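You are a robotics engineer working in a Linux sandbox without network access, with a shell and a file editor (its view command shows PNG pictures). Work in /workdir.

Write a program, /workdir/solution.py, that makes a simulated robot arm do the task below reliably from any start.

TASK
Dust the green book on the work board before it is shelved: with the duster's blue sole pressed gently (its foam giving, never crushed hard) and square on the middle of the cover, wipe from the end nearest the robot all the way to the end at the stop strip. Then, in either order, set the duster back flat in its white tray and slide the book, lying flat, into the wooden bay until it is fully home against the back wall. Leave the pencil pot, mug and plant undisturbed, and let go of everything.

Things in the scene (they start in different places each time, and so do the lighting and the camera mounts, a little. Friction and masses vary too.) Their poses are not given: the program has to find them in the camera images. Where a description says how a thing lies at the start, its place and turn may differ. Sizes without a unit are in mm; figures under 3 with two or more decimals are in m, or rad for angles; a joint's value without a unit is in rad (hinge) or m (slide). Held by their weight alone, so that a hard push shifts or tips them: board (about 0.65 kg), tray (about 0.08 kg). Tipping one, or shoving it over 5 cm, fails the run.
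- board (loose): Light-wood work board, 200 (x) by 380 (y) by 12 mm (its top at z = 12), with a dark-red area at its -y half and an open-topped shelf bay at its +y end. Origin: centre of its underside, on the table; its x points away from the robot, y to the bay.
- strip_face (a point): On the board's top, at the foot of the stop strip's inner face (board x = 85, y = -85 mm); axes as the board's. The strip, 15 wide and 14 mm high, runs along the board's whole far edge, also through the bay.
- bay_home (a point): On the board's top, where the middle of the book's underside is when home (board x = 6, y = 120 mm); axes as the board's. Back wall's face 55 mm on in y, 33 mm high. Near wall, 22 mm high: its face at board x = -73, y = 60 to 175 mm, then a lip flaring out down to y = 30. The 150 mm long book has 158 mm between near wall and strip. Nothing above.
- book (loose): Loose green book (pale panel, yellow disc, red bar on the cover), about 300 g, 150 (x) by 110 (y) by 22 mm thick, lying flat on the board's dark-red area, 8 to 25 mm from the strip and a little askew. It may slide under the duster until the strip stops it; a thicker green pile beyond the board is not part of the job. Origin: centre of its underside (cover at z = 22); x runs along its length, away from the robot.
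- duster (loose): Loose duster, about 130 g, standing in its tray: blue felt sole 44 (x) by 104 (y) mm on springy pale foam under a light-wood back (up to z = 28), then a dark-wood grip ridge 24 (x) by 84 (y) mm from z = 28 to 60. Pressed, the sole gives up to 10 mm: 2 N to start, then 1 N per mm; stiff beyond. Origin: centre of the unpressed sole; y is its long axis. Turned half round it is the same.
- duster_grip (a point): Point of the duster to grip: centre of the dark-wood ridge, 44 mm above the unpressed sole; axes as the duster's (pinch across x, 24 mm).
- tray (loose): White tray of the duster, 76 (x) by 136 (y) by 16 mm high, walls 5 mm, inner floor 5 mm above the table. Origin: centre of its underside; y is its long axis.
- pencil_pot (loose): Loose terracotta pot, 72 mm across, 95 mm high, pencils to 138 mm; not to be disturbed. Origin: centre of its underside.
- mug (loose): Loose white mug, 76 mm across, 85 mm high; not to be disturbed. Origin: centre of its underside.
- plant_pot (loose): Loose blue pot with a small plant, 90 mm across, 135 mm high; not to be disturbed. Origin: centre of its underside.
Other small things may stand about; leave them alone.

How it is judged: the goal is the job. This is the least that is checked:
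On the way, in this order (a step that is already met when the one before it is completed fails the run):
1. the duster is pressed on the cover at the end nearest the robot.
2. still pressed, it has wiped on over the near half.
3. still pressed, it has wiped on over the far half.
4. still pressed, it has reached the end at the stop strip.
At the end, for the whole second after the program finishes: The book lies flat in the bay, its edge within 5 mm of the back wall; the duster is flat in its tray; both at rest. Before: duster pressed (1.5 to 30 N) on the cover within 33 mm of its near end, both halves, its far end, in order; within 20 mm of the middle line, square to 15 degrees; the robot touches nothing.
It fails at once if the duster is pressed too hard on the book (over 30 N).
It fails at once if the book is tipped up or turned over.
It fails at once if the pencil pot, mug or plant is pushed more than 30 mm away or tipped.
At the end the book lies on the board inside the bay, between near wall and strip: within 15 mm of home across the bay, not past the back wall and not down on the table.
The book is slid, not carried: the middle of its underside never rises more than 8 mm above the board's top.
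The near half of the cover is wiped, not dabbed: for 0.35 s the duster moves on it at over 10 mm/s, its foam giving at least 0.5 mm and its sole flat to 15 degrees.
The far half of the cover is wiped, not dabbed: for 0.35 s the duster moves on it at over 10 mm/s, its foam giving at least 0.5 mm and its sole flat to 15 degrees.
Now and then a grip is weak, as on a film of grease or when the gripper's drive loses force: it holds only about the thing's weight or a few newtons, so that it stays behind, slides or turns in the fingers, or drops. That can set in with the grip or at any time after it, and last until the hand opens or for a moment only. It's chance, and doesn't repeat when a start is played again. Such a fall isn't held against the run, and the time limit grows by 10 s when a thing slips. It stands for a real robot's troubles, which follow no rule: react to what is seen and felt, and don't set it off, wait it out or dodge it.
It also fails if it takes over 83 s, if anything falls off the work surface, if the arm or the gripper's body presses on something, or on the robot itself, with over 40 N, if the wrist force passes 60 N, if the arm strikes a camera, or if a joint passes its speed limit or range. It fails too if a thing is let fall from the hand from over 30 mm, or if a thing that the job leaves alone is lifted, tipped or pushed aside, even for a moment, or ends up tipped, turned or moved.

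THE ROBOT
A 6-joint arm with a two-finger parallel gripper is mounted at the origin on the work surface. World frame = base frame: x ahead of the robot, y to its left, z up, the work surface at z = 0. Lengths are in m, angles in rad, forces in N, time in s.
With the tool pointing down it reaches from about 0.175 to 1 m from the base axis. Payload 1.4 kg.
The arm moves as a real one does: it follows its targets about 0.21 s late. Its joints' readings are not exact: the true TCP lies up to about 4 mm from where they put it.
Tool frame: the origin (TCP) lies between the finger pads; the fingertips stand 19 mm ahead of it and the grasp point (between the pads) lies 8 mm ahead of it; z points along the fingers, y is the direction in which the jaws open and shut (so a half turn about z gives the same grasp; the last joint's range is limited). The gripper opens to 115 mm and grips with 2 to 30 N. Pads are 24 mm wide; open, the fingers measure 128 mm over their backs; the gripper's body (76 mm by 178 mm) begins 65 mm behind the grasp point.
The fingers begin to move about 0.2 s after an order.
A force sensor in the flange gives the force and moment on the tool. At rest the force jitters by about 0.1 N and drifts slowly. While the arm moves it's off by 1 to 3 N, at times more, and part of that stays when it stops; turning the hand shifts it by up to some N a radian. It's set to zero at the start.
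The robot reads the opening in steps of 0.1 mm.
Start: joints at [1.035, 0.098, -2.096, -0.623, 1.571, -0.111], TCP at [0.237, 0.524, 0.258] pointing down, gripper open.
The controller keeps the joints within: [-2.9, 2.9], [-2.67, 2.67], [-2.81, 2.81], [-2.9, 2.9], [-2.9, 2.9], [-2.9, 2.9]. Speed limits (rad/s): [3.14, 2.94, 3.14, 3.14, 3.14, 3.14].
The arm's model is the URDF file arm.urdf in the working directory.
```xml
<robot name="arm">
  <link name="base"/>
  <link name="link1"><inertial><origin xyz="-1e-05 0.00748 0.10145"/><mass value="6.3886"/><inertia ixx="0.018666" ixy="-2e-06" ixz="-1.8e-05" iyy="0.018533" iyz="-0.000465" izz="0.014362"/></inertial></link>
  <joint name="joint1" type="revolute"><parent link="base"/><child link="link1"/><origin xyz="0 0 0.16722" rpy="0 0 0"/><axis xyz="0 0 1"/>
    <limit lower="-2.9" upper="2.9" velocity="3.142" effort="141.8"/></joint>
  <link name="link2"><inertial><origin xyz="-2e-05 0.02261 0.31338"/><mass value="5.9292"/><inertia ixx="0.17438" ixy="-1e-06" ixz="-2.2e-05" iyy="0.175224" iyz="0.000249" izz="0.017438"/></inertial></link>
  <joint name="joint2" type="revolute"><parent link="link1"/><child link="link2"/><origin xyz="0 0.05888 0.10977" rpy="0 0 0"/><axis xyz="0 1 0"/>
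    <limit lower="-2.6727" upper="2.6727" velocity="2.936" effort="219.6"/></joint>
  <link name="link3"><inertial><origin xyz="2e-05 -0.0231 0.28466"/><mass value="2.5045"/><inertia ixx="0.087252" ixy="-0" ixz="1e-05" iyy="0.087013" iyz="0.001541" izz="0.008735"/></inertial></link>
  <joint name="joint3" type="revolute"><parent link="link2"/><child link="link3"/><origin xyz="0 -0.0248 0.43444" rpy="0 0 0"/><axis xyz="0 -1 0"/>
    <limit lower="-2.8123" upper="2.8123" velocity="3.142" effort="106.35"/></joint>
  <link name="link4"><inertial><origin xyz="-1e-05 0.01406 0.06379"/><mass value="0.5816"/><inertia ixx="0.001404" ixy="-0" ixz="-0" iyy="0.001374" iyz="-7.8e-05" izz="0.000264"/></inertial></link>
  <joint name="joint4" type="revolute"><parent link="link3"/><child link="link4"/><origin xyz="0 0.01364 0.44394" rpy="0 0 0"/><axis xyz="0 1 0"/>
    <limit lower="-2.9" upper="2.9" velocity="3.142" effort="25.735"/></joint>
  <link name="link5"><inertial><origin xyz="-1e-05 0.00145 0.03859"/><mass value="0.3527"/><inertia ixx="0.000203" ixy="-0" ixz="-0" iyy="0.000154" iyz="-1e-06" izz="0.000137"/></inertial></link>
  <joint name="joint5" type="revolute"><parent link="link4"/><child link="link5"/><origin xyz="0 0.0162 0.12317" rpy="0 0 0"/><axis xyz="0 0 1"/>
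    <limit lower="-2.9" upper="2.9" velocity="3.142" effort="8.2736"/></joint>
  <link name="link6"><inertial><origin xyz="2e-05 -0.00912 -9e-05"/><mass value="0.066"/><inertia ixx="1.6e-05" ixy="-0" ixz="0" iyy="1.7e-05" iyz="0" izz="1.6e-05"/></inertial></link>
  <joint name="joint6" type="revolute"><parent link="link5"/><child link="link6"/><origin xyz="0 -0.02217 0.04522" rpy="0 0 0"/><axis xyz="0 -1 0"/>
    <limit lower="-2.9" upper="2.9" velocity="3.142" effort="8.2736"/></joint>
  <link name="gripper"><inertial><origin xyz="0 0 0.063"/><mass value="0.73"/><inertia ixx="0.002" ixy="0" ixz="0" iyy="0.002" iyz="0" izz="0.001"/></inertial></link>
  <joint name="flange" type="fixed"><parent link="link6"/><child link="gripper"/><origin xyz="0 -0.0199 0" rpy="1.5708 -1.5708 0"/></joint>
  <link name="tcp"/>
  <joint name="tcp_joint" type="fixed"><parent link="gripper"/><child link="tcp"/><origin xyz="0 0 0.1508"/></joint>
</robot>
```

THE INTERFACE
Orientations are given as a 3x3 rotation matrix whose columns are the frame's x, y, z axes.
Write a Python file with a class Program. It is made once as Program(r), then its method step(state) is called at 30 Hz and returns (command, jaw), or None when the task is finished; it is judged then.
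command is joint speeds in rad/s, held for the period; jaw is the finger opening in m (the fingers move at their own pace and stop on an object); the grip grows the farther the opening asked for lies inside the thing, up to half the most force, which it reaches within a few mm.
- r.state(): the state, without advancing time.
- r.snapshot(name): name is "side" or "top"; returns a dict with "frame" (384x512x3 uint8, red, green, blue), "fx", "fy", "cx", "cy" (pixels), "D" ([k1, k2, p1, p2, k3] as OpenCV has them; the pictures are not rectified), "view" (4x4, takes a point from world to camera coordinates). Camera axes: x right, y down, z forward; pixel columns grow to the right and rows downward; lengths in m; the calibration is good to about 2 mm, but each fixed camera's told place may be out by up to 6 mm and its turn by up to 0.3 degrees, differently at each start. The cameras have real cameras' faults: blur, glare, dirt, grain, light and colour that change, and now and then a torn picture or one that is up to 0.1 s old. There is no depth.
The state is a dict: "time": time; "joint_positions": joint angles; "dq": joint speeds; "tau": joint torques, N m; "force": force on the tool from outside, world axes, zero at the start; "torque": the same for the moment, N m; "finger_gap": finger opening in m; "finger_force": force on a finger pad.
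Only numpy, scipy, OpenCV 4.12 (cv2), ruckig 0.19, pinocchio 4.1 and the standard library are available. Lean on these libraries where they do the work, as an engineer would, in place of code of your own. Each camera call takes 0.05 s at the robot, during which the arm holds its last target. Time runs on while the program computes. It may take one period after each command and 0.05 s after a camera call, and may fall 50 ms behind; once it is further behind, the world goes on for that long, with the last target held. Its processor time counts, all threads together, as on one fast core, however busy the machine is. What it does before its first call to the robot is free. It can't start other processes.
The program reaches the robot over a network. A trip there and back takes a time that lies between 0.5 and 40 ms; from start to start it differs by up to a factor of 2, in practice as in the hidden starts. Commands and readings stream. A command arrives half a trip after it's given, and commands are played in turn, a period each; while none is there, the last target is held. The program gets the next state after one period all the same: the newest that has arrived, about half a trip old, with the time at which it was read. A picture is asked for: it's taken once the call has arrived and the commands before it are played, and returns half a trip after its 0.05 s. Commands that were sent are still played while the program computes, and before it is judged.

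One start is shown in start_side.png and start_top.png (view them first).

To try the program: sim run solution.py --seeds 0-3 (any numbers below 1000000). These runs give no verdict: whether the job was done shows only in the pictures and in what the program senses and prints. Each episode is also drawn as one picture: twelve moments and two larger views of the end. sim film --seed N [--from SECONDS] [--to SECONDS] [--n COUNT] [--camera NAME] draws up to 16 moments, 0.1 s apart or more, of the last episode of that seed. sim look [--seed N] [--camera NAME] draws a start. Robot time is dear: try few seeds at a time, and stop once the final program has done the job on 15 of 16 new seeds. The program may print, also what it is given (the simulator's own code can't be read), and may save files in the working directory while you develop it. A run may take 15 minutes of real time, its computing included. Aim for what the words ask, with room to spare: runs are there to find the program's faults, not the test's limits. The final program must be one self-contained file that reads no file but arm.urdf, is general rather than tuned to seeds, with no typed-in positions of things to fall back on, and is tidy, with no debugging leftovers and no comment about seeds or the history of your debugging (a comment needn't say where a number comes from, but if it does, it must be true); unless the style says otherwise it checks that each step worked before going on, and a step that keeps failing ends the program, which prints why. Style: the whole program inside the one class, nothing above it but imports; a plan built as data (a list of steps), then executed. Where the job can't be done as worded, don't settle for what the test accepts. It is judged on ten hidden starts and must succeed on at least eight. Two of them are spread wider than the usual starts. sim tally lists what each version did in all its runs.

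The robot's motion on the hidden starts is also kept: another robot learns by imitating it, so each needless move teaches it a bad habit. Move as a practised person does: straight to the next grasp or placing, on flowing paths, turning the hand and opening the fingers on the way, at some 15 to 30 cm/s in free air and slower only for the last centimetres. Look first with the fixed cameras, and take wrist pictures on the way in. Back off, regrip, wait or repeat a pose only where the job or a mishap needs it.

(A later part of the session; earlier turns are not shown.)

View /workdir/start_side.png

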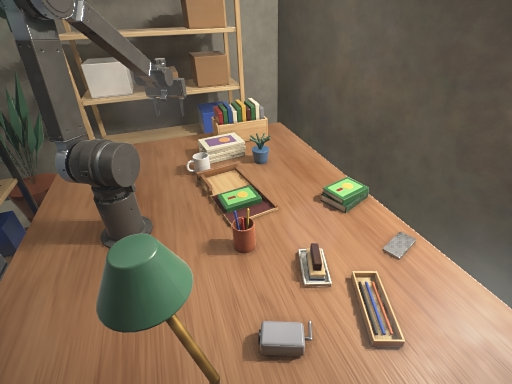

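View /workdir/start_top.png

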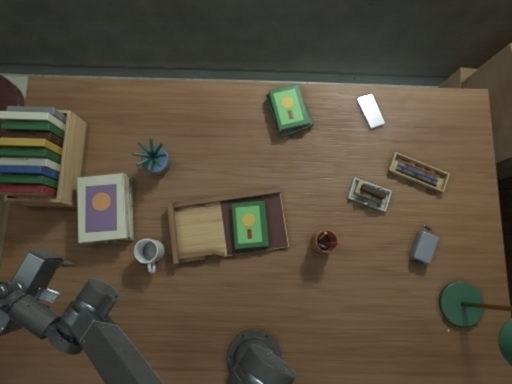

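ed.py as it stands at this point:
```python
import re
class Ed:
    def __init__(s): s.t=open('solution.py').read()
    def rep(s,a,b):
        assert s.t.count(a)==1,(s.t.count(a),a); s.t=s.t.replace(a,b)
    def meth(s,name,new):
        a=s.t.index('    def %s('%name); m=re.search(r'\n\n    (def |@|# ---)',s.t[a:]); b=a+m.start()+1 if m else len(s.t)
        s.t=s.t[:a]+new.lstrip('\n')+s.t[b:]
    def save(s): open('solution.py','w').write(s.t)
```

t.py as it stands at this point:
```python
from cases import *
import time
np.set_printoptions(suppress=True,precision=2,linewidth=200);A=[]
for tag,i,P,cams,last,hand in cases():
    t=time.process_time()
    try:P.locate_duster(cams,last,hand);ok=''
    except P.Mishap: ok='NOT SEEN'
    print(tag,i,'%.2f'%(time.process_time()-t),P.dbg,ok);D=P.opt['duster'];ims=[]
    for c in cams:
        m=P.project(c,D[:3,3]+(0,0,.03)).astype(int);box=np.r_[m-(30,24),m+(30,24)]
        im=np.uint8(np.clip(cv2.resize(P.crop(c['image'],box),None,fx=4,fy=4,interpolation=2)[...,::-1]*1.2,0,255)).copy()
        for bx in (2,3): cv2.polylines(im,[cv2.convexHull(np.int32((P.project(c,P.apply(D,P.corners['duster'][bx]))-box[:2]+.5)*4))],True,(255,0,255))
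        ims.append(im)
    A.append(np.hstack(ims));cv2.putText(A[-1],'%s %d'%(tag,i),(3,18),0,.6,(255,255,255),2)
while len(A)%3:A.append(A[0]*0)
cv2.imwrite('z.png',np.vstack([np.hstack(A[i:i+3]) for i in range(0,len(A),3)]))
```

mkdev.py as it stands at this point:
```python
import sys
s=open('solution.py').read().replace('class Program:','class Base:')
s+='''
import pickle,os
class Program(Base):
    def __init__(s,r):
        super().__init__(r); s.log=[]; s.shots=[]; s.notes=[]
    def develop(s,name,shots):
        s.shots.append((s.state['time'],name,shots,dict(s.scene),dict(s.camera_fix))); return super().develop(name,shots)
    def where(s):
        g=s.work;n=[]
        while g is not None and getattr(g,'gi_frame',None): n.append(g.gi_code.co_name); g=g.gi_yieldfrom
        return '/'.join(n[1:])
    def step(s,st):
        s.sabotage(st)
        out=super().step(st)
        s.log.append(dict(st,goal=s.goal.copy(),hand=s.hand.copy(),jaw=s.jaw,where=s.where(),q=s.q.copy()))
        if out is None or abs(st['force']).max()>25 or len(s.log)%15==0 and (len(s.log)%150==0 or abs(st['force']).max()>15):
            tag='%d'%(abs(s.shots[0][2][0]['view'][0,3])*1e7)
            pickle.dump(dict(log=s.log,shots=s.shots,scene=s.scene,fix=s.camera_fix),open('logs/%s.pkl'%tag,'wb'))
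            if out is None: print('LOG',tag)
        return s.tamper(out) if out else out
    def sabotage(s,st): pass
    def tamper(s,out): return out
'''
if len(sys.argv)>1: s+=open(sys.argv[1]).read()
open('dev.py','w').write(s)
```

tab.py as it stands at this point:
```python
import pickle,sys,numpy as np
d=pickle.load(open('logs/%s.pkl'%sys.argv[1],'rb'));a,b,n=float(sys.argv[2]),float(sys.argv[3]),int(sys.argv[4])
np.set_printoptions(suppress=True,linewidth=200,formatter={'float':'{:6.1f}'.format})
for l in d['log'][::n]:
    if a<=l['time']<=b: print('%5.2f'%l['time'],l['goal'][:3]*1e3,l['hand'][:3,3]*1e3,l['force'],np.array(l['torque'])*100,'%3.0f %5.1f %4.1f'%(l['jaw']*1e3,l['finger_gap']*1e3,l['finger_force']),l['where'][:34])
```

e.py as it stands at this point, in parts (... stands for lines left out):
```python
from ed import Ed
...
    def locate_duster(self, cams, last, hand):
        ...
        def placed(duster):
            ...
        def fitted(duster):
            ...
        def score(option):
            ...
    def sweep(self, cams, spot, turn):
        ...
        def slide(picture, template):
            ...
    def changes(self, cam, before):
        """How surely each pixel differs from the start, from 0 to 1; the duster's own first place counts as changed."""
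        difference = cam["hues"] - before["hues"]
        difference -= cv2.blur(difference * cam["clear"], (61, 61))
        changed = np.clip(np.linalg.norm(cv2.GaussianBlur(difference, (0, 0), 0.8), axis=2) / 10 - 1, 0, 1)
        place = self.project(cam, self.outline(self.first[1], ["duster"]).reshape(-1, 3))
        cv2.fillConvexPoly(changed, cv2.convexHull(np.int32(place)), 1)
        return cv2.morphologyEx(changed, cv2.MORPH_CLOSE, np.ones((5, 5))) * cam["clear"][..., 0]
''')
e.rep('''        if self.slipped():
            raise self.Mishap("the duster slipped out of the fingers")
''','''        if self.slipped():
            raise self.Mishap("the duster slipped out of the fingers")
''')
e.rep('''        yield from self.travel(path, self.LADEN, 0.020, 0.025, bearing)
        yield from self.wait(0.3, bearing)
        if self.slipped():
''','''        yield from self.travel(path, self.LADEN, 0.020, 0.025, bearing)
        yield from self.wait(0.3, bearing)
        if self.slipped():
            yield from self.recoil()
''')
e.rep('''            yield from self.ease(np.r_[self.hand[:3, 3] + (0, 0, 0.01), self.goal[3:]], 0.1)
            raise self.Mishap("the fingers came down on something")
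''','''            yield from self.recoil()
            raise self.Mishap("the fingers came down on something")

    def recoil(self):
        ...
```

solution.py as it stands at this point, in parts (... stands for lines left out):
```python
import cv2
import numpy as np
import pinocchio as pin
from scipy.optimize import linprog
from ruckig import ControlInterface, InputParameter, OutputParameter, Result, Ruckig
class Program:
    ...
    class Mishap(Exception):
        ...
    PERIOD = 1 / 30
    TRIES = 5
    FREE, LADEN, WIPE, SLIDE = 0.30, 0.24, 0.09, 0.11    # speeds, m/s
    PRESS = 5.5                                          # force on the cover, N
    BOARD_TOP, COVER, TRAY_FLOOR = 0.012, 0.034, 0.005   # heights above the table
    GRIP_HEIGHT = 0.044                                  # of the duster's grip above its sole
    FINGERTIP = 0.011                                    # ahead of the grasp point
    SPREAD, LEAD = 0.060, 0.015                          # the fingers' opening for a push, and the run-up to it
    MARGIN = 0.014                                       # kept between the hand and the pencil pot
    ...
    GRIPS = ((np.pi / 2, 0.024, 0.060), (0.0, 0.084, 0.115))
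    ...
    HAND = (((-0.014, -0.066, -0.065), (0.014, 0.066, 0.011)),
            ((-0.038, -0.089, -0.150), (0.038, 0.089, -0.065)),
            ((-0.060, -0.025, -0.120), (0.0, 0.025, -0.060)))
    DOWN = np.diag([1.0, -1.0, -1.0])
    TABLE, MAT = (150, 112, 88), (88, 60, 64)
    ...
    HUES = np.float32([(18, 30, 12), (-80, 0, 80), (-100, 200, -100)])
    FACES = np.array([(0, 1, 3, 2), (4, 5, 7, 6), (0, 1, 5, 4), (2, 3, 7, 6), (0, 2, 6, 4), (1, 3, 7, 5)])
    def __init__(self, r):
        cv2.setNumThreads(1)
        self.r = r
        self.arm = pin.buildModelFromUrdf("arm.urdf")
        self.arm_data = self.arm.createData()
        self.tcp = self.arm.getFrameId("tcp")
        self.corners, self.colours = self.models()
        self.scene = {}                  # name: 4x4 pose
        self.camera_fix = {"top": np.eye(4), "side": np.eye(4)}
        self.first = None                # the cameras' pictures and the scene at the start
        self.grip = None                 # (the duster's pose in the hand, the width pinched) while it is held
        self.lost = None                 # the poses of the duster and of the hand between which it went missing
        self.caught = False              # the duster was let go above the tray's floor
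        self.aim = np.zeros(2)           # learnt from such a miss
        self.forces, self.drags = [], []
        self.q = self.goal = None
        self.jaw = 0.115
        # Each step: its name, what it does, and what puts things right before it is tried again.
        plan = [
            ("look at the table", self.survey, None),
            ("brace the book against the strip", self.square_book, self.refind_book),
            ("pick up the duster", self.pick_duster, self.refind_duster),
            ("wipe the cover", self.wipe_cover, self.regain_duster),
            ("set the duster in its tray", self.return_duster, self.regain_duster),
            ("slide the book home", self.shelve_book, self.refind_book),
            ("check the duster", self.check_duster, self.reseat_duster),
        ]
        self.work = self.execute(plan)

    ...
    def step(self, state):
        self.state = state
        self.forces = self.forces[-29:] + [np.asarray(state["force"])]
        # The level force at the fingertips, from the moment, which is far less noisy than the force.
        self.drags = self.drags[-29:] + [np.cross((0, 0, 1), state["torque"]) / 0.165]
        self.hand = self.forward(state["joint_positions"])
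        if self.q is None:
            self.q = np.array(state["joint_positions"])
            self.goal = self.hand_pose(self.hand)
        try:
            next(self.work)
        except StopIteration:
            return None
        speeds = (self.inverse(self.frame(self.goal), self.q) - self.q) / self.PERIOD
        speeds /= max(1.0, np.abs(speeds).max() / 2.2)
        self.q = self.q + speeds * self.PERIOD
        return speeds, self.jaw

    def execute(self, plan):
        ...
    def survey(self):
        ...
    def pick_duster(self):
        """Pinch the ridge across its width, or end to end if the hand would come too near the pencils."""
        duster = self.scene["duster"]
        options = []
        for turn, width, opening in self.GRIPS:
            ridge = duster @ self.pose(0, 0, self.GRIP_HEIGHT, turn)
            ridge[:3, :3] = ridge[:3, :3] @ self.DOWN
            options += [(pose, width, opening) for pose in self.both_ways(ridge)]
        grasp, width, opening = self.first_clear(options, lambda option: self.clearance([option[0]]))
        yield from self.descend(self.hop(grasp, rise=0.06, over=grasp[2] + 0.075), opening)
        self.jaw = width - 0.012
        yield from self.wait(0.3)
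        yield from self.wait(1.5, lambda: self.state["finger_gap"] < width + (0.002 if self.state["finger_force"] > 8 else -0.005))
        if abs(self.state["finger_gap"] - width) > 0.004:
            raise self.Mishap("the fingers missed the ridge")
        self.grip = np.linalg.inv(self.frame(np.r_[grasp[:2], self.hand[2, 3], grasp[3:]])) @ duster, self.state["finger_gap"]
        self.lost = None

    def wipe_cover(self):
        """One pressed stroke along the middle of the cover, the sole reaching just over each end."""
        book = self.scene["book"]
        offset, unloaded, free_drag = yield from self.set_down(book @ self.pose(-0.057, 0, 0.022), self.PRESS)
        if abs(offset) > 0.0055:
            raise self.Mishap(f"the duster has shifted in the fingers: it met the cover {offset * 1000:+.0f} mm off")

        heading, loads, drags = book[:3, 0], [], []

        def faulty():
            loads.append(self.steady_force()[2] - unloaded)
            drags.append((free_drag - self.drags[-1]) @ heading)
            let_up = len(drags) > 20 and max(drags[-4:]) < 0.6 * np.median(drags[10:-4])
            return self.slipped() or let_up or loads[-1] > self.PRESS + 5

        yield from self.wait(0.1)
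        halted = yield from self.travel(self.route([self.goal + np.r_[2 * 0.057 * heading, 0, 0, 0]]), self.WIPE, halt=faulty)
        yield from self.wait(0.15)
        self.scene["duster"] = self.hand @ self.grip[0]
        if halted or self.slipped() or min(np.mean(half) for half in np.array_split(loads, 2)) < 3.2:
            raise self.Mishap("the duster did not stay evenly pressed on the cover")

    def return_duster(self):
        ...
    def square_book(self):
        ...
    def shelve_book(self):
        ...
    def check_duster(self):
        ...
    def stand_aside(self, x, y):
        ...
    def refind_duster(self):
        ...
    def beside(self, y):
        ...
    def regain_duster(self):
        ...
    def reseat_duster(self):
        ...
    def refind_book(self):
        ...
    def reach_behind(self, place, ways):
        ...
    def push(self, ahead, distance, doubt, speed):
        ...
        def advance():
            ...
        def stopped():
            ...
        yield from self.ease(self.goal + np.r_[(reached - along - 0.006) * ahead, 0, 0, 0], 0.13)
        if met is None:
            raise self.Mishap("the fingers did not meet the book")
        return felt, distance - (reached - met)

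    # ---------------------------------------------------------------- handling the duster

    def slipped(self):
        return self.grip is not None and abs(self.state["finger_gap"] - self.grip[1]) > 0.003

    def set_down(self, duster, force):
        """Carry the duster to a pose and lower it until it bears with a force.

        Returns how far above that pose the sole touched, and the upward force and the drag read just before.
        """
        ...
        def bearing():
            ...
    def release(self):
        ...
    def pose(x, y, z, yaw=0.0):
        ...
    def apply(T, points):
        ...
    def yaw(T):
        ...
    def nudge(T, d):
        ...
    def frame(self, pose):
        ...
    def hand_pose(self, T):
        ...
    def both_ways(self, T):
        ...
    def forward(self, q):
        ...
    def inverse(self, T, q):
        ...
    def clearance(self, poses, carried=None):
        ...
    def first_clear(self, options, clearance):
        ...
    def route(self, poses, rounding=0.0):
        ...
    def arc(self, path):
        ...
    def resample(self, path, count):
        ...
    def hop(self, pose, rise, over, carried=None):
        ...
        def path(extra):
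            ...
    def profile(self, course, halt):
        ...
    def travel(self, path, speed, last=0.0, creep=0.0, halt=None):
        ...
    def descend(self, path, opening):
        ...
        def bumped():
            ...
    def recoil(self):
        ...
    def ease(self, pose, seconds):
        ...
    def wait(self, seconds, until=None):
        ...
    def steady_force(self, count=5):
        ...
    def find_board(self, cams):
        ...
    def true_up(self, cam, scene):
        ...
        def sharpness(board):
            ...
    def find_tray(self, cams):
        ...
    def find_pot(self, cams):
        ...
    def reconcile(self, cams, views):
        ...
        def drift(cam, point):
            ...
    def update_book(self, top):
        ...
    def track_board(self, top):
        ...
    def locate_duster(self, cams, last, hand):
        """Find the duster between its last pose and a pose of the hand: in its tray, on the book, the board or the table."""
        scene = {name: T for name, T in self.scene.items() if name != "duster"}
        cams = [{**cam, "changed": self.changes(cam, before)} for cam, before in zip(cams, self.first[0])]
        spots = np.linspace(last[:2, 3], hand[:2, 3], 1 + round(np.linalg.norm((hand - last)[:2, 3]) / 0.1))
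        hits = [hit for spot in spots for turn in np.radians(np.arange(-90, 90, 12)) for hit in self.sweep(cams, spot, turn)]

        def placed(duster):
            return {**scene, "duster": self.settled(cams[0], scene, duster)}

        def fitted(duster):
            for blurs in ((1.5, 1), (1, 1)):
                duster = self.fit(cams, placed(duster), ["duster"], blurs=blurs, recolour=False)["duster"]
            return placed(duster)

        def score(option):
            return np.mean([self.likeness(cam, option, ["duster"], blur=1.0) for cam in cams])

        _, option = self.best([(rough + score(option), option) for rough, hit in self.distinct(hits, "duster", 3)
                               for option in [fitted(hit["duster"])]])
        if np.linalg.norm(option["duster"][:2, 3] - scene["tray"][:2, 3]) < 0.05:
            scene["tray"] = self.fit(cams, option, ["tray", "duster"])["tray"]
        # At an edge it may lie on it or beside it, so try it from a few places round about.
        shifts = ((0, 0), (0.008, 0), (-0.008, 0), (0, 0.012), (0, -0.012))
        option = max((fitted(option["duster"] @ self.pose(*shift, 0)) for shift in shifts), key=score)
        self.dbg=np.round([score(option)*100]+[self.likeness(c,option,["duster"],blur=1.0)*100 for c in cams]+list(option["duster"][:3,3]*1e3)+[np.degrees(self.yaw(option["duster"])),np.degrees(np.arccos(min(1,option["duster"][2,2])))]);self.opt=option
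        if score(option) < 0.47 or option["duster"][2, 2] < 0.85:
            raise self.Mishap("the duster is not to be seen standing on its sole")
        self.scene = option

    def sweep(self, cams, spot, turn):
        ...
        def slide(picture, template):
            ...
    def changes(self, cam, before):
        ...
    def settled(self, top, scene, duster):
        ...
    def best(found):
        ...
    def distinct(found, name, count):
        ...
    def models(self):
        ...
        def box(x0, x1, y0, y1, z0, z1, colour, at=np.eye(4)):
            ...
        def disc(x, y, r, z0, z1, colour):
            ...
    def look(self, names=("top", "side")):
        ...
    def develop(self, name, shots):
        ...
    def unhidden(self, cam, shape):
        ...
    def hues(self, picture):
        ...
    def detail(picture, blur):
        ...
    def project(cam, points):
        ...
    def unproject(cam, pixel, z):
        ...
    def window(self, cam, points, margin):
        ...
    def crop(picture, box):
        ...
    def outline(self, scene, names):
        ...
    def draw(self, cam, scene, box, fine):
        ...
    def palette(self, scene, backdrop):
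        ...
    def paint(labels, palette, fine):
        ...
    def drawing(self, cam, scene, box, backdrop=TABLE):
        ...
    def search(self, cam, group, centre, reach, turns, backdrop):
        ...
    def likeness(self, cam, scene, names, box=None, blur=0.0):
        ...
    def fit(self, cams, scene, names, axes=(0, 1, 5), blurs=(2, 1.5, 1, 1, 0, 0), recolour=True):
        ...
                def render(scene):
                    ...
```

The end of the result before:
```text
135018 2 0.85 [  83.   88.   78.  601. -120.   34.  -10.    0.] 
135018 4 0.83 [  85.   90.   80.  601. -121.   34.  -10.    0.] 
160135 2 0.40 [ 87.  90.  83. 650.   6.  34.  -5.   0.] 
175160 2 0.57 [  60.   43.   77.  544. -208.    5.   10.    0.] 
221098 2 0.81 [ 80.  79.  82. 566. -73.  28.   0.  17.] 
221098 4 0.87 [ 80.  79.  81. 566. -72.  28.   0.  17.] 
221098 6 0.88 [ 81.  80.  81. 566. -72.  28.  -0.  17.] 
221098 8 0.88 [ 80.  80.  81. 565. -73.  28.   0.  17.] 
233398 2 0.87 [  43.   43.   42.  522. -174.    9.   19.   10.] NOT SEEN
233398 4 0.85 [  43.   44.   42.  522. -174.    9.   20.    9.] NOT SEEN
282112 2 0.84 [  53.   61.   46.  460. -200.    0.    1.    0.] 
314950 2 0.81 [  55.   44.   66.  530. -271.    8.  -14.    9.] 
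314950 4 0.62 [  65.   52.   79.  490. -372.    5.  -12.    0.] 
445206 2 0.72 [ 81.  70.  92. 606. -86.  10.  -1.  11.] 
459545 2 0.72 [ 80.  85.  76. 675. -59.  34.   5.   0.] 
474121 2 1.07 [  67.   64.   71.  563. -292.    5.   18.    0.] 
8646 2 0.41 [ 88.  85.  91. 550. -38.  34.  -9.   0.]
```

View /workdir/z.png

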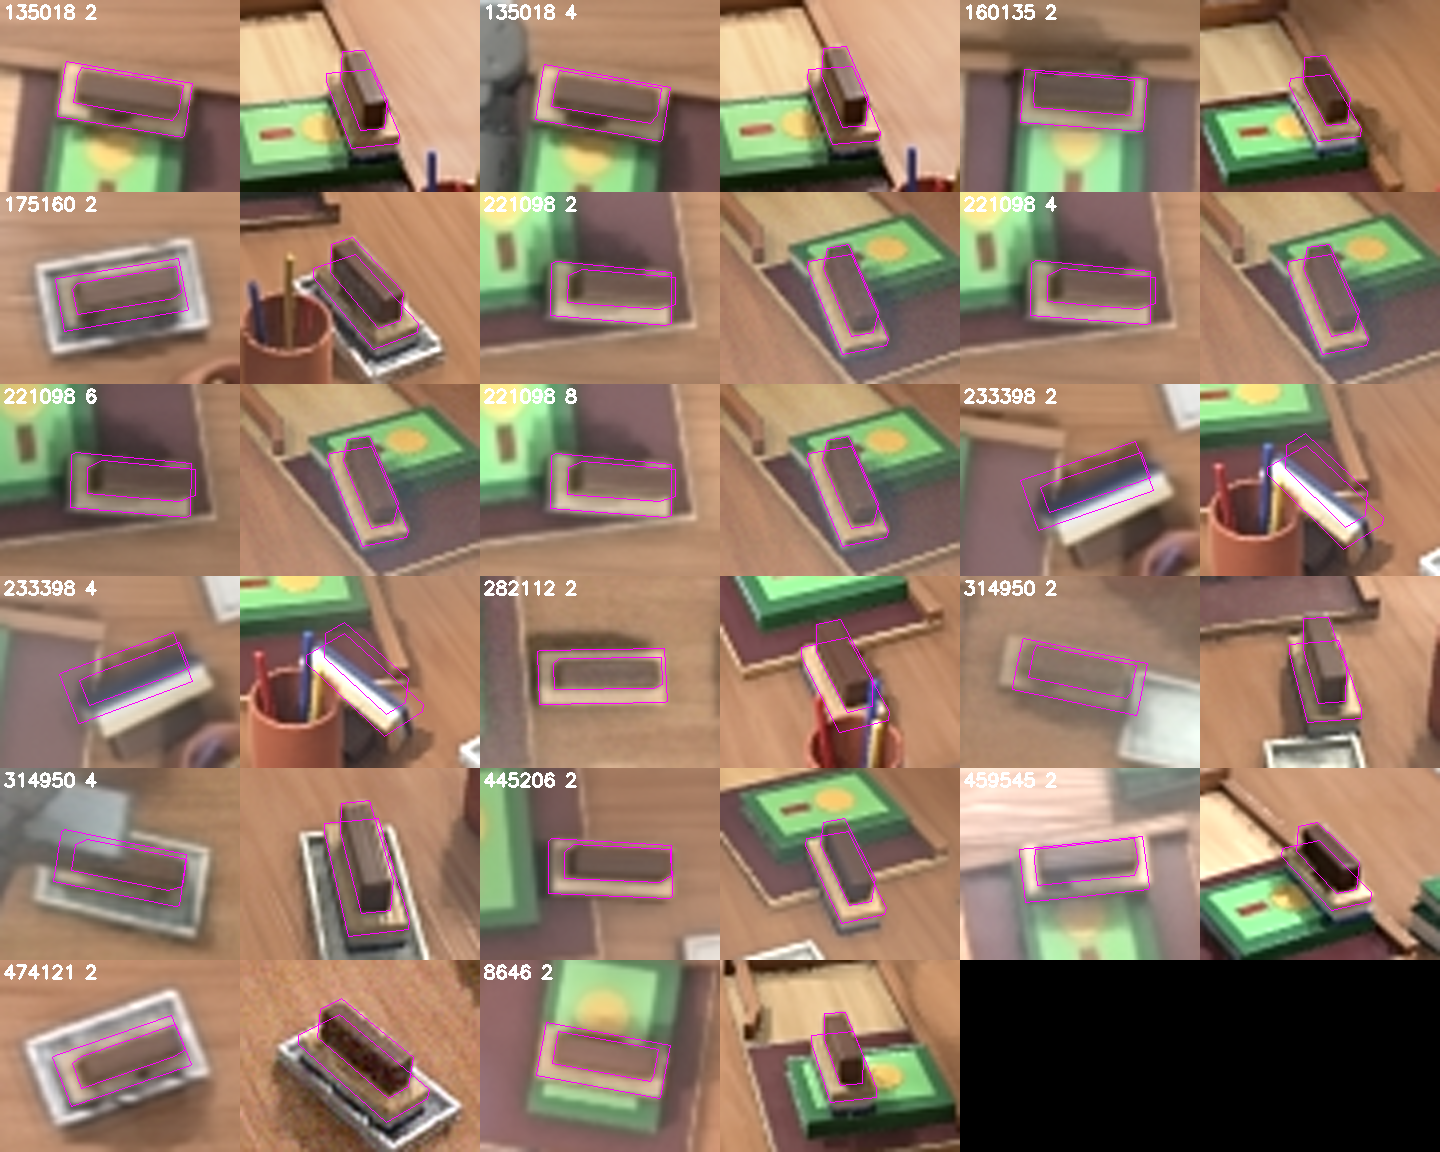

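```bash
cd /workdir && cat > e.py <<'EOF'
from ed import Ed
e=Ed()
e.rep('''        option = max((fitted(option["duster"] @ self.pose(*shift, 0)) for shift in shifts), key=score)
''','''        _, option = self.best([(score(other) - 3 * np.hypot(*shift), other) for shift in shifts
                               for other in [fitted(option["duster"] @ self.pose(*shift, 0))]])
''')
e.save()
EOF
python3 e.py; python3 t.py | cut -c1-80; sed -i '/self.dbg=/d' solution.py
python3 - <<'EOF'
s=open('weak.py').read()
s=s[:s.index('WHEN=')]+"WHEN=[('wipe_cover/set_down',1.5,.001,.3),('return_duster/set_down',.8,.001,.3),('wipe_cover/set_down',1.1,.001,.3),('wipe_cover/set_down',0.1,.001,9)]\n"
open('weak.py','w').write(s)
EOF
rm logs/*; rm -rf claims; mkdir claims; python3 mkdev.py weak.py; sim run dev.py --seeds 129-132 > out.txt; grep -v picture out.txt; python3 summ.py out.txt
```

View /workdir/z.png

```text
135018 2 0.82 [  82.   87.   78.  601. -121.   34.  -10.    0.] 
135018 4 0.87 [  85.   90.   80.  601. -121.   34.  -11.    0.] 
160135 2 0.42 [ 86.  88.  84. 650.   6.  34.  -5.   0.] 
175160 2 0.59 [  60.   42.   77.  544. -207.    5.   10.    0.] 
221098 2 0.83 [ 80.  79.  82. 566. -72.  28.   0.  17.] 
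221098 4 0.84 [ 80.  79.  81. 566. -72.  28.   0.  17.] 
221098 6 0.89 [ 81.  80.  81. 566. -72.  28.  -0.  17.] 
221098 8 0.84 [ 80.  80.  81. 565. -72.  29.   0.  18.] 
233398 2 0.88 [  43.   43.   42.  522. -174.    9.   19.   10.] NOT SEEN
233398 4 0.82 [  43.   44.   42.  522. -174.    9.   20.    9.] NOT SEEN
282112 2 0.84 [  53.   60.   46.  461. -201.    0.    1.    0.] 
314950 2 0.84 [  53.   36.   70.  534. -258.    0.  -12.    0.] 
314950 4 0.59 [  65.   52.   79.  490. -372.    5.  -12.    0.] 
445206 2 0.71 [ 81.  70.  92. 605. -85.  10.  -1.  11.] 
459545 2 0.67 [ 80.  84.  75. 675. -59.  34.   5.   0.] 
474121 2 1.10 [  67.   63.   71.  563. -291.    5.   18.    0.] 
8646 2 0.40 [ 88.  84.  91. 550. -37.  34. -10.   0.] 
seed 129: ran (21.61 s, 4.26 s of it while the program computed)
  peaks (forces smoothed over 0.04 s; joint_speed as a share of its limit): {'wrist_N': 26.97, 'joint_speed': 0.23}
  printed:
    SAB ('wipe_cover/set_down', 1.5, 0.001, 0.3) 10.2167
    10.9 s, wipe the cover: the duster slipped out of the fingers
    13.0 s, wipe the cover: the duster is not to be seen standing on its sole
    15.1 s, wipe the cover: the duster is not to be seen standing on its sole
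    17.1 s, wipe the cover: the duster is not to be seen standing on its sole
    19.1 s, wipe the cover: the duster is not to be seen standing on its sole
    Giving up: could not wipe the cover in 5 tries.
    LOG 221098
seed 130: ran (30.25 s, 1.88 s of it while the program computed)
  peaks (forces smoothed over 0.04 s; joint_speed as a share of its limit): {'wrist_N': 10.17, 'joint_speed': 0.47}
  printed:
    SAB ('wipe_cover/set_down', 1.1, 0.001, 0.3) 9.3167
    10.1 s, wipe the cover: the duster slipped out of the fingers
    Done at 28.6 s.
    LOG 241639
seed 131: ran (31.61 s, 1.7 s of it while the program computed)
  peaks (forces smoothed over 0.04 s; joint_speed as a share of its limit): {'wrist_N': 31.74, 'joint_speed': 0.32}
  printed:
    SAB ('return_duster/set_down', 0.8, 0.001, 0.3) 13.875
    14.7 s, set the duster in its tray: the duster slipped out of the fingers
    Done at 29.9 s.
    LOG 240526
seed 132: ran (34.15 s, 1.89 s of it while the program computed)
  peaks (forces smoothed over 0.04 s; joint_speed as a share of its limit): {'wrist_N': 7.28, 'joint_speed': 0.64}
  printed:
    SAB ('wipe_cover/set_down', 0.1, 0.001, 9) 8.4
    11.1 s, wipe the cover: the duster met nothing
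    Done at 32.4 s.
    LOG 481683
4 run
== seed 129 221098 ran (21.61 s, 4.26 s of it while the pro wrist_N': 26.97 ['10.9 s, wipe the cover: the duster slipped out of the fingers', '13.0 s, wipe the cover: the duster is not to be seen standing on its sole', '15.1 s, wipe the cover: the duster is not to be seen standing on its sole', '17.1 s, wipe the cover: the duster is not to be seen standing on its sole', '19.1 s, wipe the cover: the duster is not to be seen standing on its sole', 'Giving up: could not wipe the cover in 5 tries.']
board0 [609.7  46.2   8.1] moved [ 0. -0. -0.] book [ 11.  -40.4  -0. ] duster [ 2.  -2.1  0.1] tray moved [-0.  0.  0.]
== seed 130 241639 ran (30.25 s, 1.88 s of it while the pro wrist_N': 10.17 ['10.1 s, wipe the cover: the duster slipped out of the fingers', 'Done at 28.6 s.']
   gap 24 press 4.3..6.7 z 75.6 board0 [431.4 102.9  -4.5] moved [4.4 3.5 0.7] book [  7.5 123.1   2.2] duster [ 3.7  2.7 -0.7] tray moved [-0.4 -2.4  0.6]
== seed 131 240526 ran (31.61 s, 1.7 s of it while the prog wrist_N': 31.74 ['14.7 s, set the duster in its tray: the duster slipped out of the fingers', 'Done at 29.9 s.']
   gap 84 press 4.1..6.7 z 75.6 board0 [522.6  57.3 -10.8] moved [2.3 3.6 0.3] book [  5.4 121.5   0.6] duster [-0.4 -0.9 -1.2] tray moved [ 1.3  3.5 -0.5]
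== seed 132 481683 ran (34.15 s, 1.89 s of it while the pro wrist_N': 7.28 ['11.1 s, wipe the cover: the duster met nothing', 'Done at 32.4 s.']
   gap 84 press 4.7..6.9 z 74.7 board0 [563.9  43.7   7.7] moved [ 2.6 -0.6  0.7] book [  6.8 123.8   0.2] duster [-0.4  2.6 -0.4] tray moved [-0.2 -0.9 -0.6]
```

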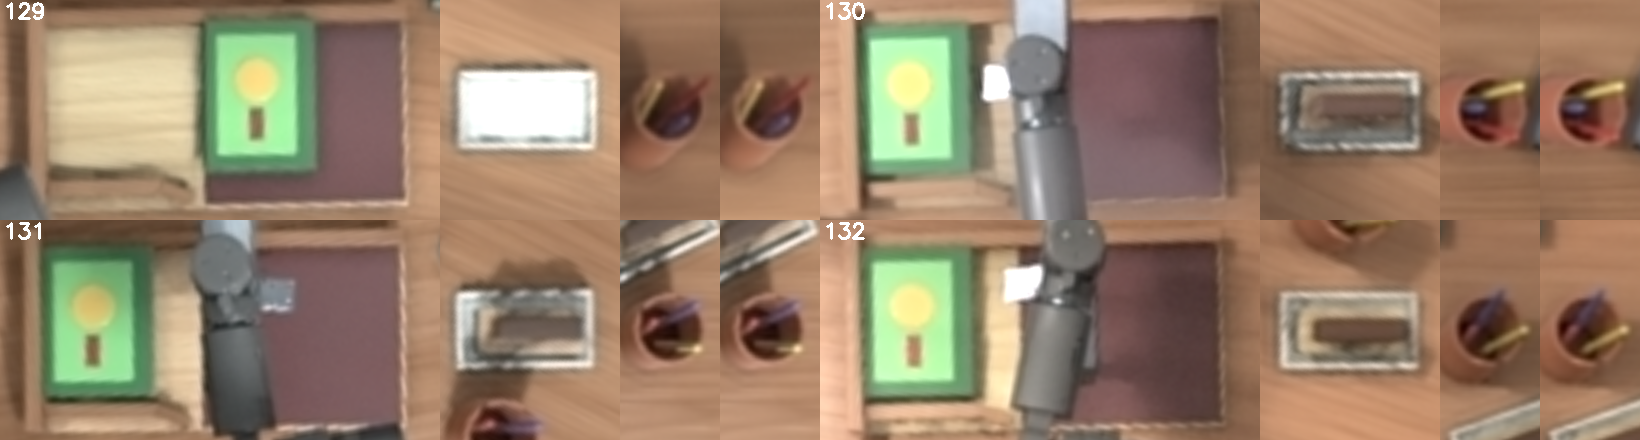

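```bash
cd /workdir && python3 - <<'EOF'
import pickle
from solution import *
d=pickle.load(open('logs/221098.pkl','rb'));S=d['shots'];P=Program(None);P.camera_fix=d['fix'];P.state=d['log'][0];ims=[]
for s in S[-2:]:
    c=P.develop(s[1],s[2]);m=P.project(c,(.55,-.05,0)).astype(int);box=np.r_[m-(90,70),m+(90,70)]
    ims.append(np.uint8(np.clip(cv2.resize(P.crop(c['image'],box),None,fx=4,fy=4,interpolation=2)[...,::-1],0,255)))
cv2.imwrite('z.png',np.hstack(ims))
EOF
python3 tab.py 221098 10.3 11.4 1; python3 tab.py 240526 14.0 15.2 1
```

View /workdir/z.png

```text
10.32 [ 570.7  -48.9  106.0] [ 572.8 -108.2  107.8] [  -3.9    5.5    0.2] [  -1.0   -0.7   13.7]  12  24.0 15.0 wipe_cover/set_down/travel
10.35 [ 570.6  -40.9  106.0] [ 572.6 -100.2  107.8] [  -3.7    5.7   -0.7] [  -1.4   -0.7   14.8]  12  24.0 15.0 wipe_cover/set_down/travel
10.38 [ 570.4  -33.0  105.9] [ 572.5  -92.3  107.8] [  -4.7    5.5    0.0] [  -1.1    0.7   14.5]  12  24.0 15.0 wipe_cover/set_down/travel
10.42 [ 570.3  -25.4  105.3] [ 572.4  -84.3  107.8] [  -4.5    5.7   -1.6] [  -1.5    0.9   15.9]  12  24.0 15.0 wipe_cover/set_down/travel
10.45 [ 570.2  -18.6  103.6] [ 572.3  -76.4  107.9] [  -5.8    5.8   -0.1] [  -1.4    1.0   15.0]  12  24.3  0.0 wipe_cover/set_down/travel
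10.48 [ 570.1  -12.9  101.2] [ 572.3  -68.4  108.0] [  -5.0    6.4   -0.4] [  -1.3    1.3   14.6]  12  24.6  0.0 wipe_cover/set_down/travel
10.52 [ 570.0   -8.7   98.3] [ 572.3  -60.5  108.1] [  -3.8    4.9    0.3] [  -1.0   -0.7   13.4]  12  24.9  0.0 wipe_cover/set_down/travel
10.55 [ 569.9   -5.8   95.2] [ 572.4  -52.9  108.2] [  -4.7    7.3   -1.2] [  22.0   -0.1   14.9]  12  25.0  0.0 wipe_cover/set_down/travel
10.58 [ 569.9   -4.1   92.6] [ 572.4  -45.1  107.9] [  -5.2    4.2   -0.8] [  -0.1    1.7   13.0]  12  25.0  0.0 wipe_cover/set_down/travel
10.62 [ 569.9   -3.1   90.6] [ 572.5  -38.0  107.6] [  -4.7    3.5    1.1] [ -22.1    3.8   15.0]  12  25.0  0.4 wipe_cover/set_down/travel
10.65 [ 569.9   -2.5   89.3] [ 572.6  -31.4  106.9] [  -4.5    5.5    0.9] [  -9.0    1.8   14.3]  12  25.0  0.3 wipe_cover/set_down/travel
10.68 [ 569.9   -2.1   88.3] [ 572.7  -25.6  105.8] [  -4.6    6.0    0.8] [  -2.3    2.8   14.4]  12  25.0  0.2 wipe_cover/set_down/travel
10.72 [ 569.9   -1.9   87.5] [ 572.8  -20.7  104.3] [  -4.3    5.1    2.8] [ -33.3    3.1   17.0]  12  25.0  1.1 wipe_cover/set_down/travel
10.75 [ 569.9   -1.7   86.7] [ 572.9  -16.8  102.6] [  -4.2    3.5    3.3] [ -44.3    1.9   16.5]  12  23.9  2.5 wipe_cover/set_down/travel
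10.78 [ 569.9   -1.5   86.1] [ 573.0  -13.7  100.8] [  -3.9    3.5    6.0] [ -53.9   -1.8   15.6]  12  20.7  2.7 wipe_cover/set_down/travel
10.82 [ 569.9   -1.5   86.0] [ 573.1  -11.2   98.8] [  -5.4    3.6    7.4] [ -50.5   29.1   14.8]  12  16.7  4.4 wipe_cover/set_down/travel
10.85 [ 569.9   -1.5   93.0] [ 573.1   -9.3   97.0] [  -6.6    3.5   10.8] [ -61.2   40.9   14.2]  12  14.4  6.5 wipe_cover/set_down/recoil/ease
10.88 [ 569.9   -1.5  100.0] [ 573.2   -8.0   95.6] [ -10.0    3.1   18.8] [ -91.3   82.3   12.6]  12  13.3 11.6 wipe_cover/set_down/recoil/ease
10.92 [ 569.9   -1.5  107.0] [ 573.8   -7.3   95.0] [ -12.7    2.7   26.5] [-107.2  145.9    9.7]  12  12.8 14.9 wipe_cover/set_down/recoil/ease
10.95 [ 569.9   -1.5  107.0] [ 574.2   -6.6   94.9] [ -12.6    2.5   28.1] [-106.5  162.0    8.9]  60  12.5 15.4 regain_duster/refind_duster/stand_
10.98 [ 569.9   -1.5  107.0] [ 574.2   -6.0   95.2] [ -10.8    2.6   23.5] [ -92.3  123.4   12.4]  60  12.4 12.9 regain_duster/refind_duster/stand_
11.02 [ 569.9   -1.5  107.0] [ 573.6   -5.3   96.0] [  -6.1    3.4   14.5] [ -67.9   41.2   17.1]  60  12.3  8.1 regain_duster/refind_duster/stand_
11.05 [ 569.9   -1.5  107.0] [ 572.8   -4.7   97.4] [  -4.2    3.7   10.0] [ -55.9    2.1   15.3]  60  12.2  6.3 regain_duster/refind_duster/stand_
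11.08 [ 569.9   -1.5  107.0] [ 572.4   -4.3   99.6] [  -4.1    3.9    8.4] [ -47.2    0.9   15.4]  60  12.2  5.2 regain_duster/refind_duster/stand_
11.12 [ 569.9   -1.5  107.0] [ 572.3   -3.9  102.0] [  -4.7    4.8    6.4] [ -38.2    5.5   15.5]  60  12.1  3.7 regain_duster/refind_duster/stand_
11.15 [ 569.9   -1.5  107.0] [ 572.2   -3.6  104.1] [  -4.9    5.3    4.6] [ -30.9    4.8   15.1]  60  12.1  2.5 regain_duster/refind_duster/stand_
11.18 [ 569.9   -1.5  107.0] [ 572.1   -3.4  105.8] [  -3.9    5.4    3.1] [ -25.9    2.9   13.4]  60  13.2  1.1 regain_duster/refind_duster/stand_
11.22 [ 569.9   -1.5  107.0] [ 571.9   -3.2  106.9] [  -5.3    5.4    1.9] [ -18.5   12.4   12.3]  60  16.5  0.7 regain_duster/refind_duster/stand_
11.25 [ 569.9   -1.5  107.0] [ 571.6   -3.0  107.5] [  -4.8    6.0    1.1] [ -14.1   11.2   13.5]  60  20.8  0.5 regain_duster/refind_duster/stand_
11.28 [ 569.9   -1.5  107.0] [ 571.2   -2.7  107.6] [  -4.6    6.6   -0.5] [  -0.6    1.9   16.1]  60  25.5  0.0 regain_duster/refind_duster/stand_
11.32 [ 569.9   -1.5  107.0] [ 570.8   -2.4  107.4] [  -4.9    6.3   -0.3] [  -1.0    1.7   15.5]  60  30.6  0.0 regain_duster/refind_duster/stand_
11.35 [ 569.9   -1.5  107.0] [ 570.4   -2.2  107.1] [  -4.6    5.8   -0.5] [  -1.1    0.7   15.3]  60  35.8  0.0 regain_duster/refind_duster/stand_
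11.38 [ 569.9   -1.5  107.0] [ 570.1   -2.0  106.9] [  -4.1    6.2   -0.1] [  -1.8    2.0   14.4]  60  41.0  0.0 regain_duster/refind_duster/stand_
14.01 [ 565.0 -196.1  106.0] [ 569.3 -139.8  108.1] [  -3.9    0.4   -1.4] [  -0.7    1.5    5.8]  72  83.9 15.0 return_duster/set_down/travel
14.04 [ 564.5 -203.6  106.0] [ 568.8 -147.3  108.1] [  -3.1    0.3   -1.6] [  -0.8    0.6    4.7]  72  83.9 15.0 return_duster/set_down/travel
14.07 [ 564.0 -211.1  106.0] [ 568.3 -154.7  108.1] [  -3.3    1.3   -1.4] [  -0.5    0.3    4.3]  72  83.9 15.0 return_duster/set_down/travel
14.11 [ 563.5 -218.5  106.0] [ 567.8 -162.2  108.1] [  -4.0    0.2    0.5] [   0.8    2.5    6.1]  72  84.3  0.0 return_duster/set_down/travel
14.14 [ 563.0 -226.0  106.0] [ 567.4 -169.7  108.2] [  -3.8    0.9    2.4] [  -0.6    1.6    5.1]  72  84.6  0.0 return_duster/set_down/travel
14.18 [ 562.5 -233.5  105.4] [ 567.0 -177.2  108.3] [  -3.6    0.3    2.5] [  -0.7    2.0    5.4]  72  84.8  0.0 return_duster/set_down/travel
14.21 [ 562.1 -240.8  103.8] [ 566.5 -184.7  108.4] [  -3.4   -0.4    0.4] [  -0.5    0.4    4.9]  72  84.9  0.0 return_duster/set_down/travel
14.24 [ 561.6 -247.6  100.6] [ 566.1 -192.2  108.4] [  -3.5    0.6    0.3] [  -0.7    1.9    4.0]  72  84.9  0.0 return_duster/set_down/travel
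14.28 [ 561.2 -253.3   95.5] [ 565.6 -199.6  108.4] [  -3.4    0.4    0.5] [  -0.8    1.4    3.6]  72  85.0  0.0 return_duster/set_down/travel
14.31 [ 561.0 -257.2   89.1] [ 565.2 -207.1  108.4] [  -2.5   -0.6    0.0] [  -0.7    1.0    3.7]  72  85.0  0.0 return_duster/set_down/travel
14.34 [ 560.9 -259.3   82.5] [ 564.8 -214.6  108.2] [  -2.7   -1.3    0.8] [  -0.4    3.0    4.5]  72  85.0  0.0 return_duster/set_down/travel
14.38 [ 560.8 -260.3   76.4] [ 564.5 -222.0  107.7] [  -2.1   -1.3    0.2] [  -1.9    1.9    5.4]  72  85.0  0.0 return_duster/set_down/travel
14.41 [ 560.8 -260.5   71.2] [ 564.2 -229.1  106.5] [  -1.7    0.7    0.5] [  -1.8    3.7    2.5]  72  84.4  0.0 return_duster/set_down/travel
14.44 [ 560.8 -260.5   67.0] [ 564.0 -235.8  104.5] [  -2.7    1.0    1.8] [  -3.4    3.2    2.6]  72  81.5  0.0 return_duster/set_down/travel
14.47 [ 560.8 -260.5   63.8] [ 563.9 -241.7  101.6] [  -2.0   -0.3    1.8] [  -5.0    2.6    2.6]  72  77.6  0.0 return_duster/set_down/travel
14.51 [ 560.8 -260.5   61.6] [ 563.8 -246.7   97.8] [  -3.1   -0.8    1.7] [  -4.8    2.3    3.7]  72  74.7  0.0 return_duster/set_down/travel
14.54 [ 560.8 -260.5   60.5] [ 563.4 -250.6   93.2] [  -2.8   -0.4    0.8] [  -5.9    2.4    3.7]  72  73.4  0.0 return_duster/set_down/travel
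14.57 [ 560.8 -260.5   60.2] [ 563.0 -253.5   88.1] [  -1.8    1.0    2.6] [  12.4   -6.6    3.2]  72  72.7  1.2 return_duster/set_down/travel
14.61 [ 560.8 -260.5   60.2] [ 562.7 -255.8   83.2] [  -2.8   -0.4    5.9] [  12.0    5.3    2.3]  72  72.4  3.1 return_duster/set_down/travel
14.64 [ 560.8 -260.5   69.8] [ 562.7 -257.6   79.0] [  -2.7   -0.9    9.6] [  17.3   20.9    4.8]  72  72.2  4.9 return_duster/set_down/recoil/ease
14.68 [ 560.8 -260.5   79.4] [ 563.2 -259.5   76.0] [  -8.4   -3.9   31.1] [  32.5  134.1   25.4]  72  72.0 16.7 return_duster/set_down/recoil/ease
14.71 [ 560.8 -260.5   89.0] [ 564.1 -261.5   74.1] [  -1.5   -2.2   15.8] [  33.2    9.6   -3.3]  72  72.0  8.0 return_duster/set_down/recoil/ease
14.74 [ 560.8 -260.5   89.0] [ 565.2 -262.1   73.1] [  -7.7    0.6   35.1] [ 147.8  139.3   23.8] 115  72.0 16.1 regain_duster/refind_duster/stand_
14.78 [ 560.8 -260.5   89.0] [ 565.5 -262.5   73.0] [  -8.3    2.7   31.8] [ 164.9  135.2   20.9] 115  72.0 15.1 regain_duster/refind_duster/stand_
14.81 [ 560.8 -260.5   89.0] [ 565.1 -262.5   73.6] [  -1.6    0.9   13.8] [  53.6   -3.5    0.1] 115  72.0  6.9 regain_duster/refind_duster/stand_
14.84 [ 560.8 -260.5   89.0] [ 564.1 -262.2   75.1] [  -0.9   -1.7    8.8] [  -3.6  -26.8   -2.1] 115  71.9  4.9 regain_duster/refind_duster/stand_
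14.88 [ 560.8 -260.5   89.0] [ 563.4 -262.1   77.7] [  -0.5   -0.8    6.5] [  -5.5  -19.0   -0.3] 115  71.9  3.7 regain_duster/refind_duster/stand_
14.91 [ 560.8 -260.5   89.0] [ 563.1 -262.0   80.8] [  -1.6   -1.5    3.8] [  -7.7  -12.4    2.0] 115  71.9  2.2 regain_duster/refind_duster/stand_
14.94 [ 560.8 -260.5   89.0] [ 562.9 -261.9   83.7] [  -2.8   -0.8    2.3] [  -6.1   -7.3    1.1] 115  71.9  0.9 regain_duster/refind_duster/stand_
14.97 [ 560.8 -260.5   89.0] [ 562.5 -261.7   85.9] [  -4.0   -0.4    0.6] [  -0.1    0.7    3.1] 115  72.6  0.0 regain_duster/refind_duster/stand_
15.01 [ 560.8 -260.5   89.0] [ 562.2 -261.5   87.4] [  -3.2   -0.5   -0.0] [  -1.1    1.1    3.3] 115  75.5  0.0 regain_duster/refind_duster/stand_
15.04 [ 560.8 -260.5   89.0] [ 561.8 -261.3   88.4] [  -2.6    0.1   -0.4] [  -0.0    0.6    3.3] 115  79.5  0.0 regain_duster/refind_duster/stand_
15.07 [ 560.8 -260.5   89.0] [ 561.6 -261.1   88.9] [  -3.6   -0.3   -0.2] [  -1.5    0.5    3.9] 115  84.3  0.0 regain_duster/refind_duster/stand_
15.11 [ 560.8 -260.5   89.0] [ 561.3 -261.0   89.0] [  -2.7   -0.3   -0.5] [  -0.5   -0.9    3.5] 115  89.2  0.0 regain_duster/refind_duster/stand_
15.14 [ 560.8 -260.5   89.0] [ 561.1 -260.8   88.9] [  -2.5    0.2   -0.8] [  -1.4   -0.5    3.0] 115  94.4  0.0 regain_duster/refind_duster/stand_
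15.18 [ 560.8 -260.5   89.4] [ 560.9 -260.7   88.7] [  -2.6   -0.1   -0.7] [  -1.5    0.3    3.1] 115  99.7  0.0 regain_duster/refind_duster/stand_
```

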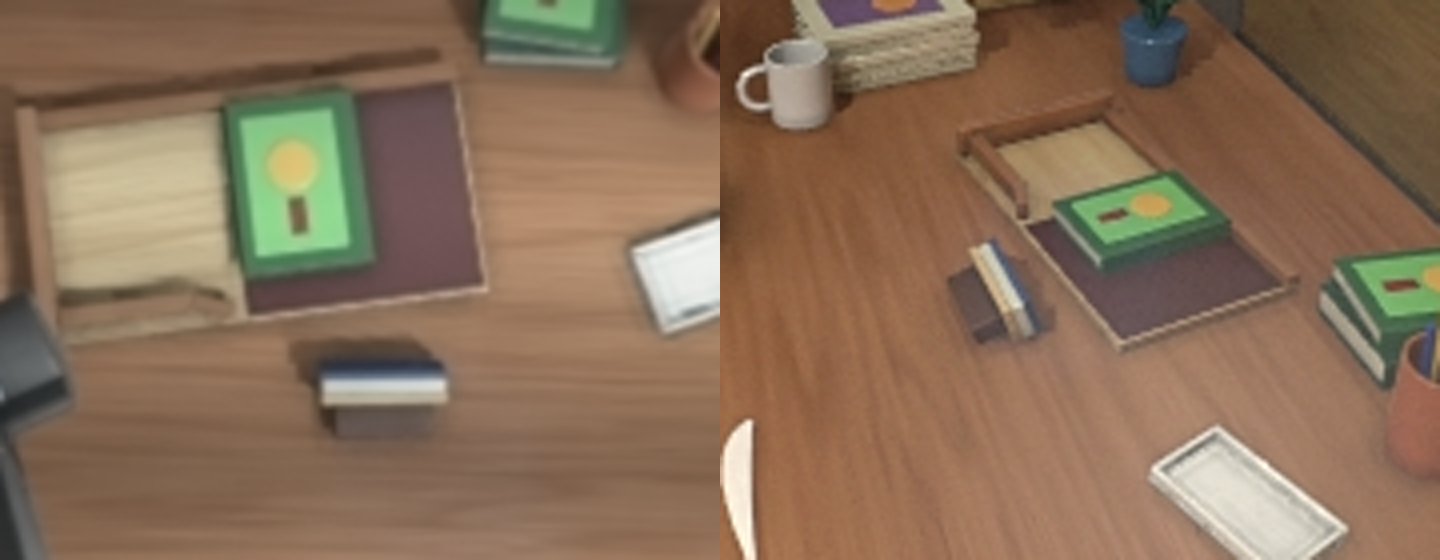

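```bash
cd /workdir && cp logs/24* logs/48* oldlogs/; cat > e.py <<'EOF'
from ed import Ed
e=Ed()
a=e.t.index('        self.jaw = width - 0.012\n');b=e.t.index('    def wipe_cover')
e.t=e.t[:a]+'''        for _ in range(2):
            self.jaw = width - 0.012
            yield from self.wait(1.5, lambda: self.state["finger_gap"] < width + 0.002)
            yield from self.wait(0.3, self.firm)
            self.grip = np.linalg.inv(self.frame(np.r_[grasp[:2], self.hand[2, 3], grasp[3:]])) @ duster, self.state["finger_gap"]
            if abs(self.state["finger_gap"] - width) > 0.004:
                raise self.Mishap("the fingers missed the ridge")
            if self.firm():
                self.lost = None
                return
            yield from self.release()
        raise self.Mishap("the grip stays weak")

'''+e.t[b:]
e.rep('''    def slipped(self):
        return self.grip is not None and abs(self.state["finger_gap"] - self.grip[1]) > 0.003
''','''    def firm(self):
        return max(self.pinches) > 8

    def slipped(self):
        return abs(self.state["finger_gap"] - self.grip[1]) > 0.003 or max(self.pinches) < 0.1
''')
e.rep("self.forces, self.drags = [], []","self.forces, self.drags, self.pinches = [], [], []")
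e.rep('''        self.hand = self.forward(state["joint_positions"])
''','''        self.pinches = self.pinches[-2:] + [state["finger_force"]]
        self.hand = self.forward(state["joint_positions"])
''')
e.rep('''{offset * 1000:+.0f} mm off")
''','''{offset * 1000:+.0f} mm off")
        if not self.firm():
            raise self.Mishap("the grip has grown too weak to wipe with")
''')
e.rep('''        yield from self.travel(path, self.LADEN, 0.020, 0.025, bearing)
        yield from self.wait(0.3, bearing)
        if self.slipped():
            yield from self.recoil()
            raise self.Mishap("the duster slipped out of the fingers")
        if not touch:
            raise self.Mishap("the duster met nothing")
''','''        halted = yield from self.travel(path, self.LADEN, 0.020, 0.025, bearing)
        yield from self.wait(0.3, bearing)
        if self.slipped() or not touch:
            yield from self.recoil()
            raise self.Mishap("the duster slipped out of the fingers" if halted else "the duster met nothing")
''')
e.save()
EOF
python3 e.py; python3 - <<'EOF'
import pickle,glob,numpy as np
for f in glob.glob('/workdir/oldlogs/*.pkl'):
    L=pickle.load(open(f,'rb'))['log']
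    W=[l['finger_force'] for l in L if l['where'].startswith(('wipe_cover','return_duster/set'))]
    if W: print(f[-11:],np.percentile(W,[0,1,5,50]).round(1),end=' | ')
EOF
```

```text
/445206.pkl [ 0.  0.  0. 15.] | /459545.pkl [ 0.   0.   0.  14.8] | /481683.pkl [ 0.  0.  0. 15.] | /554771.pkl [15. 15. 15. 15.] | /282112.pkl [ 0.   0.   0.  14.9] | /538226.pkl [15. 15. 15. 15.] | s/88930.pkl [9.  9.2 9.2 9.2] | s/17364.pkl [15. 15. 15. 15.] | /240526.pkl [ 0.  0.  0. 15.] | /233398.pkl [ 0.  0.  0. 15.] | gs/8646.pkl [ 0.  0. 15. 15.] | /430213.pkl [15. 15. 15. 15.] | /175160.pkl [ 0.  0. 15. 15.] | /221098.pkl [ 0.   0.   0.2 15. ] | /160135.pkl [ 0.   0.2 14.4 15. ] | /314950.pkl [ 0.  0.  0. 15.] | s/94399.pkl [15. 15. 15. 15.] | /474121.pkl [ 0.  0.  0. 15.] | /241639.pkl [ 0.  0.  2. 15.] | /135018.pkl [ 0.   0.   0.  14.8] | /414872.pkl [15. 15. 15. 15.] | s/80726.pkl [15. 15. 15. 15.] | /124285.pkl [15. 15. 15. 15.] |
```

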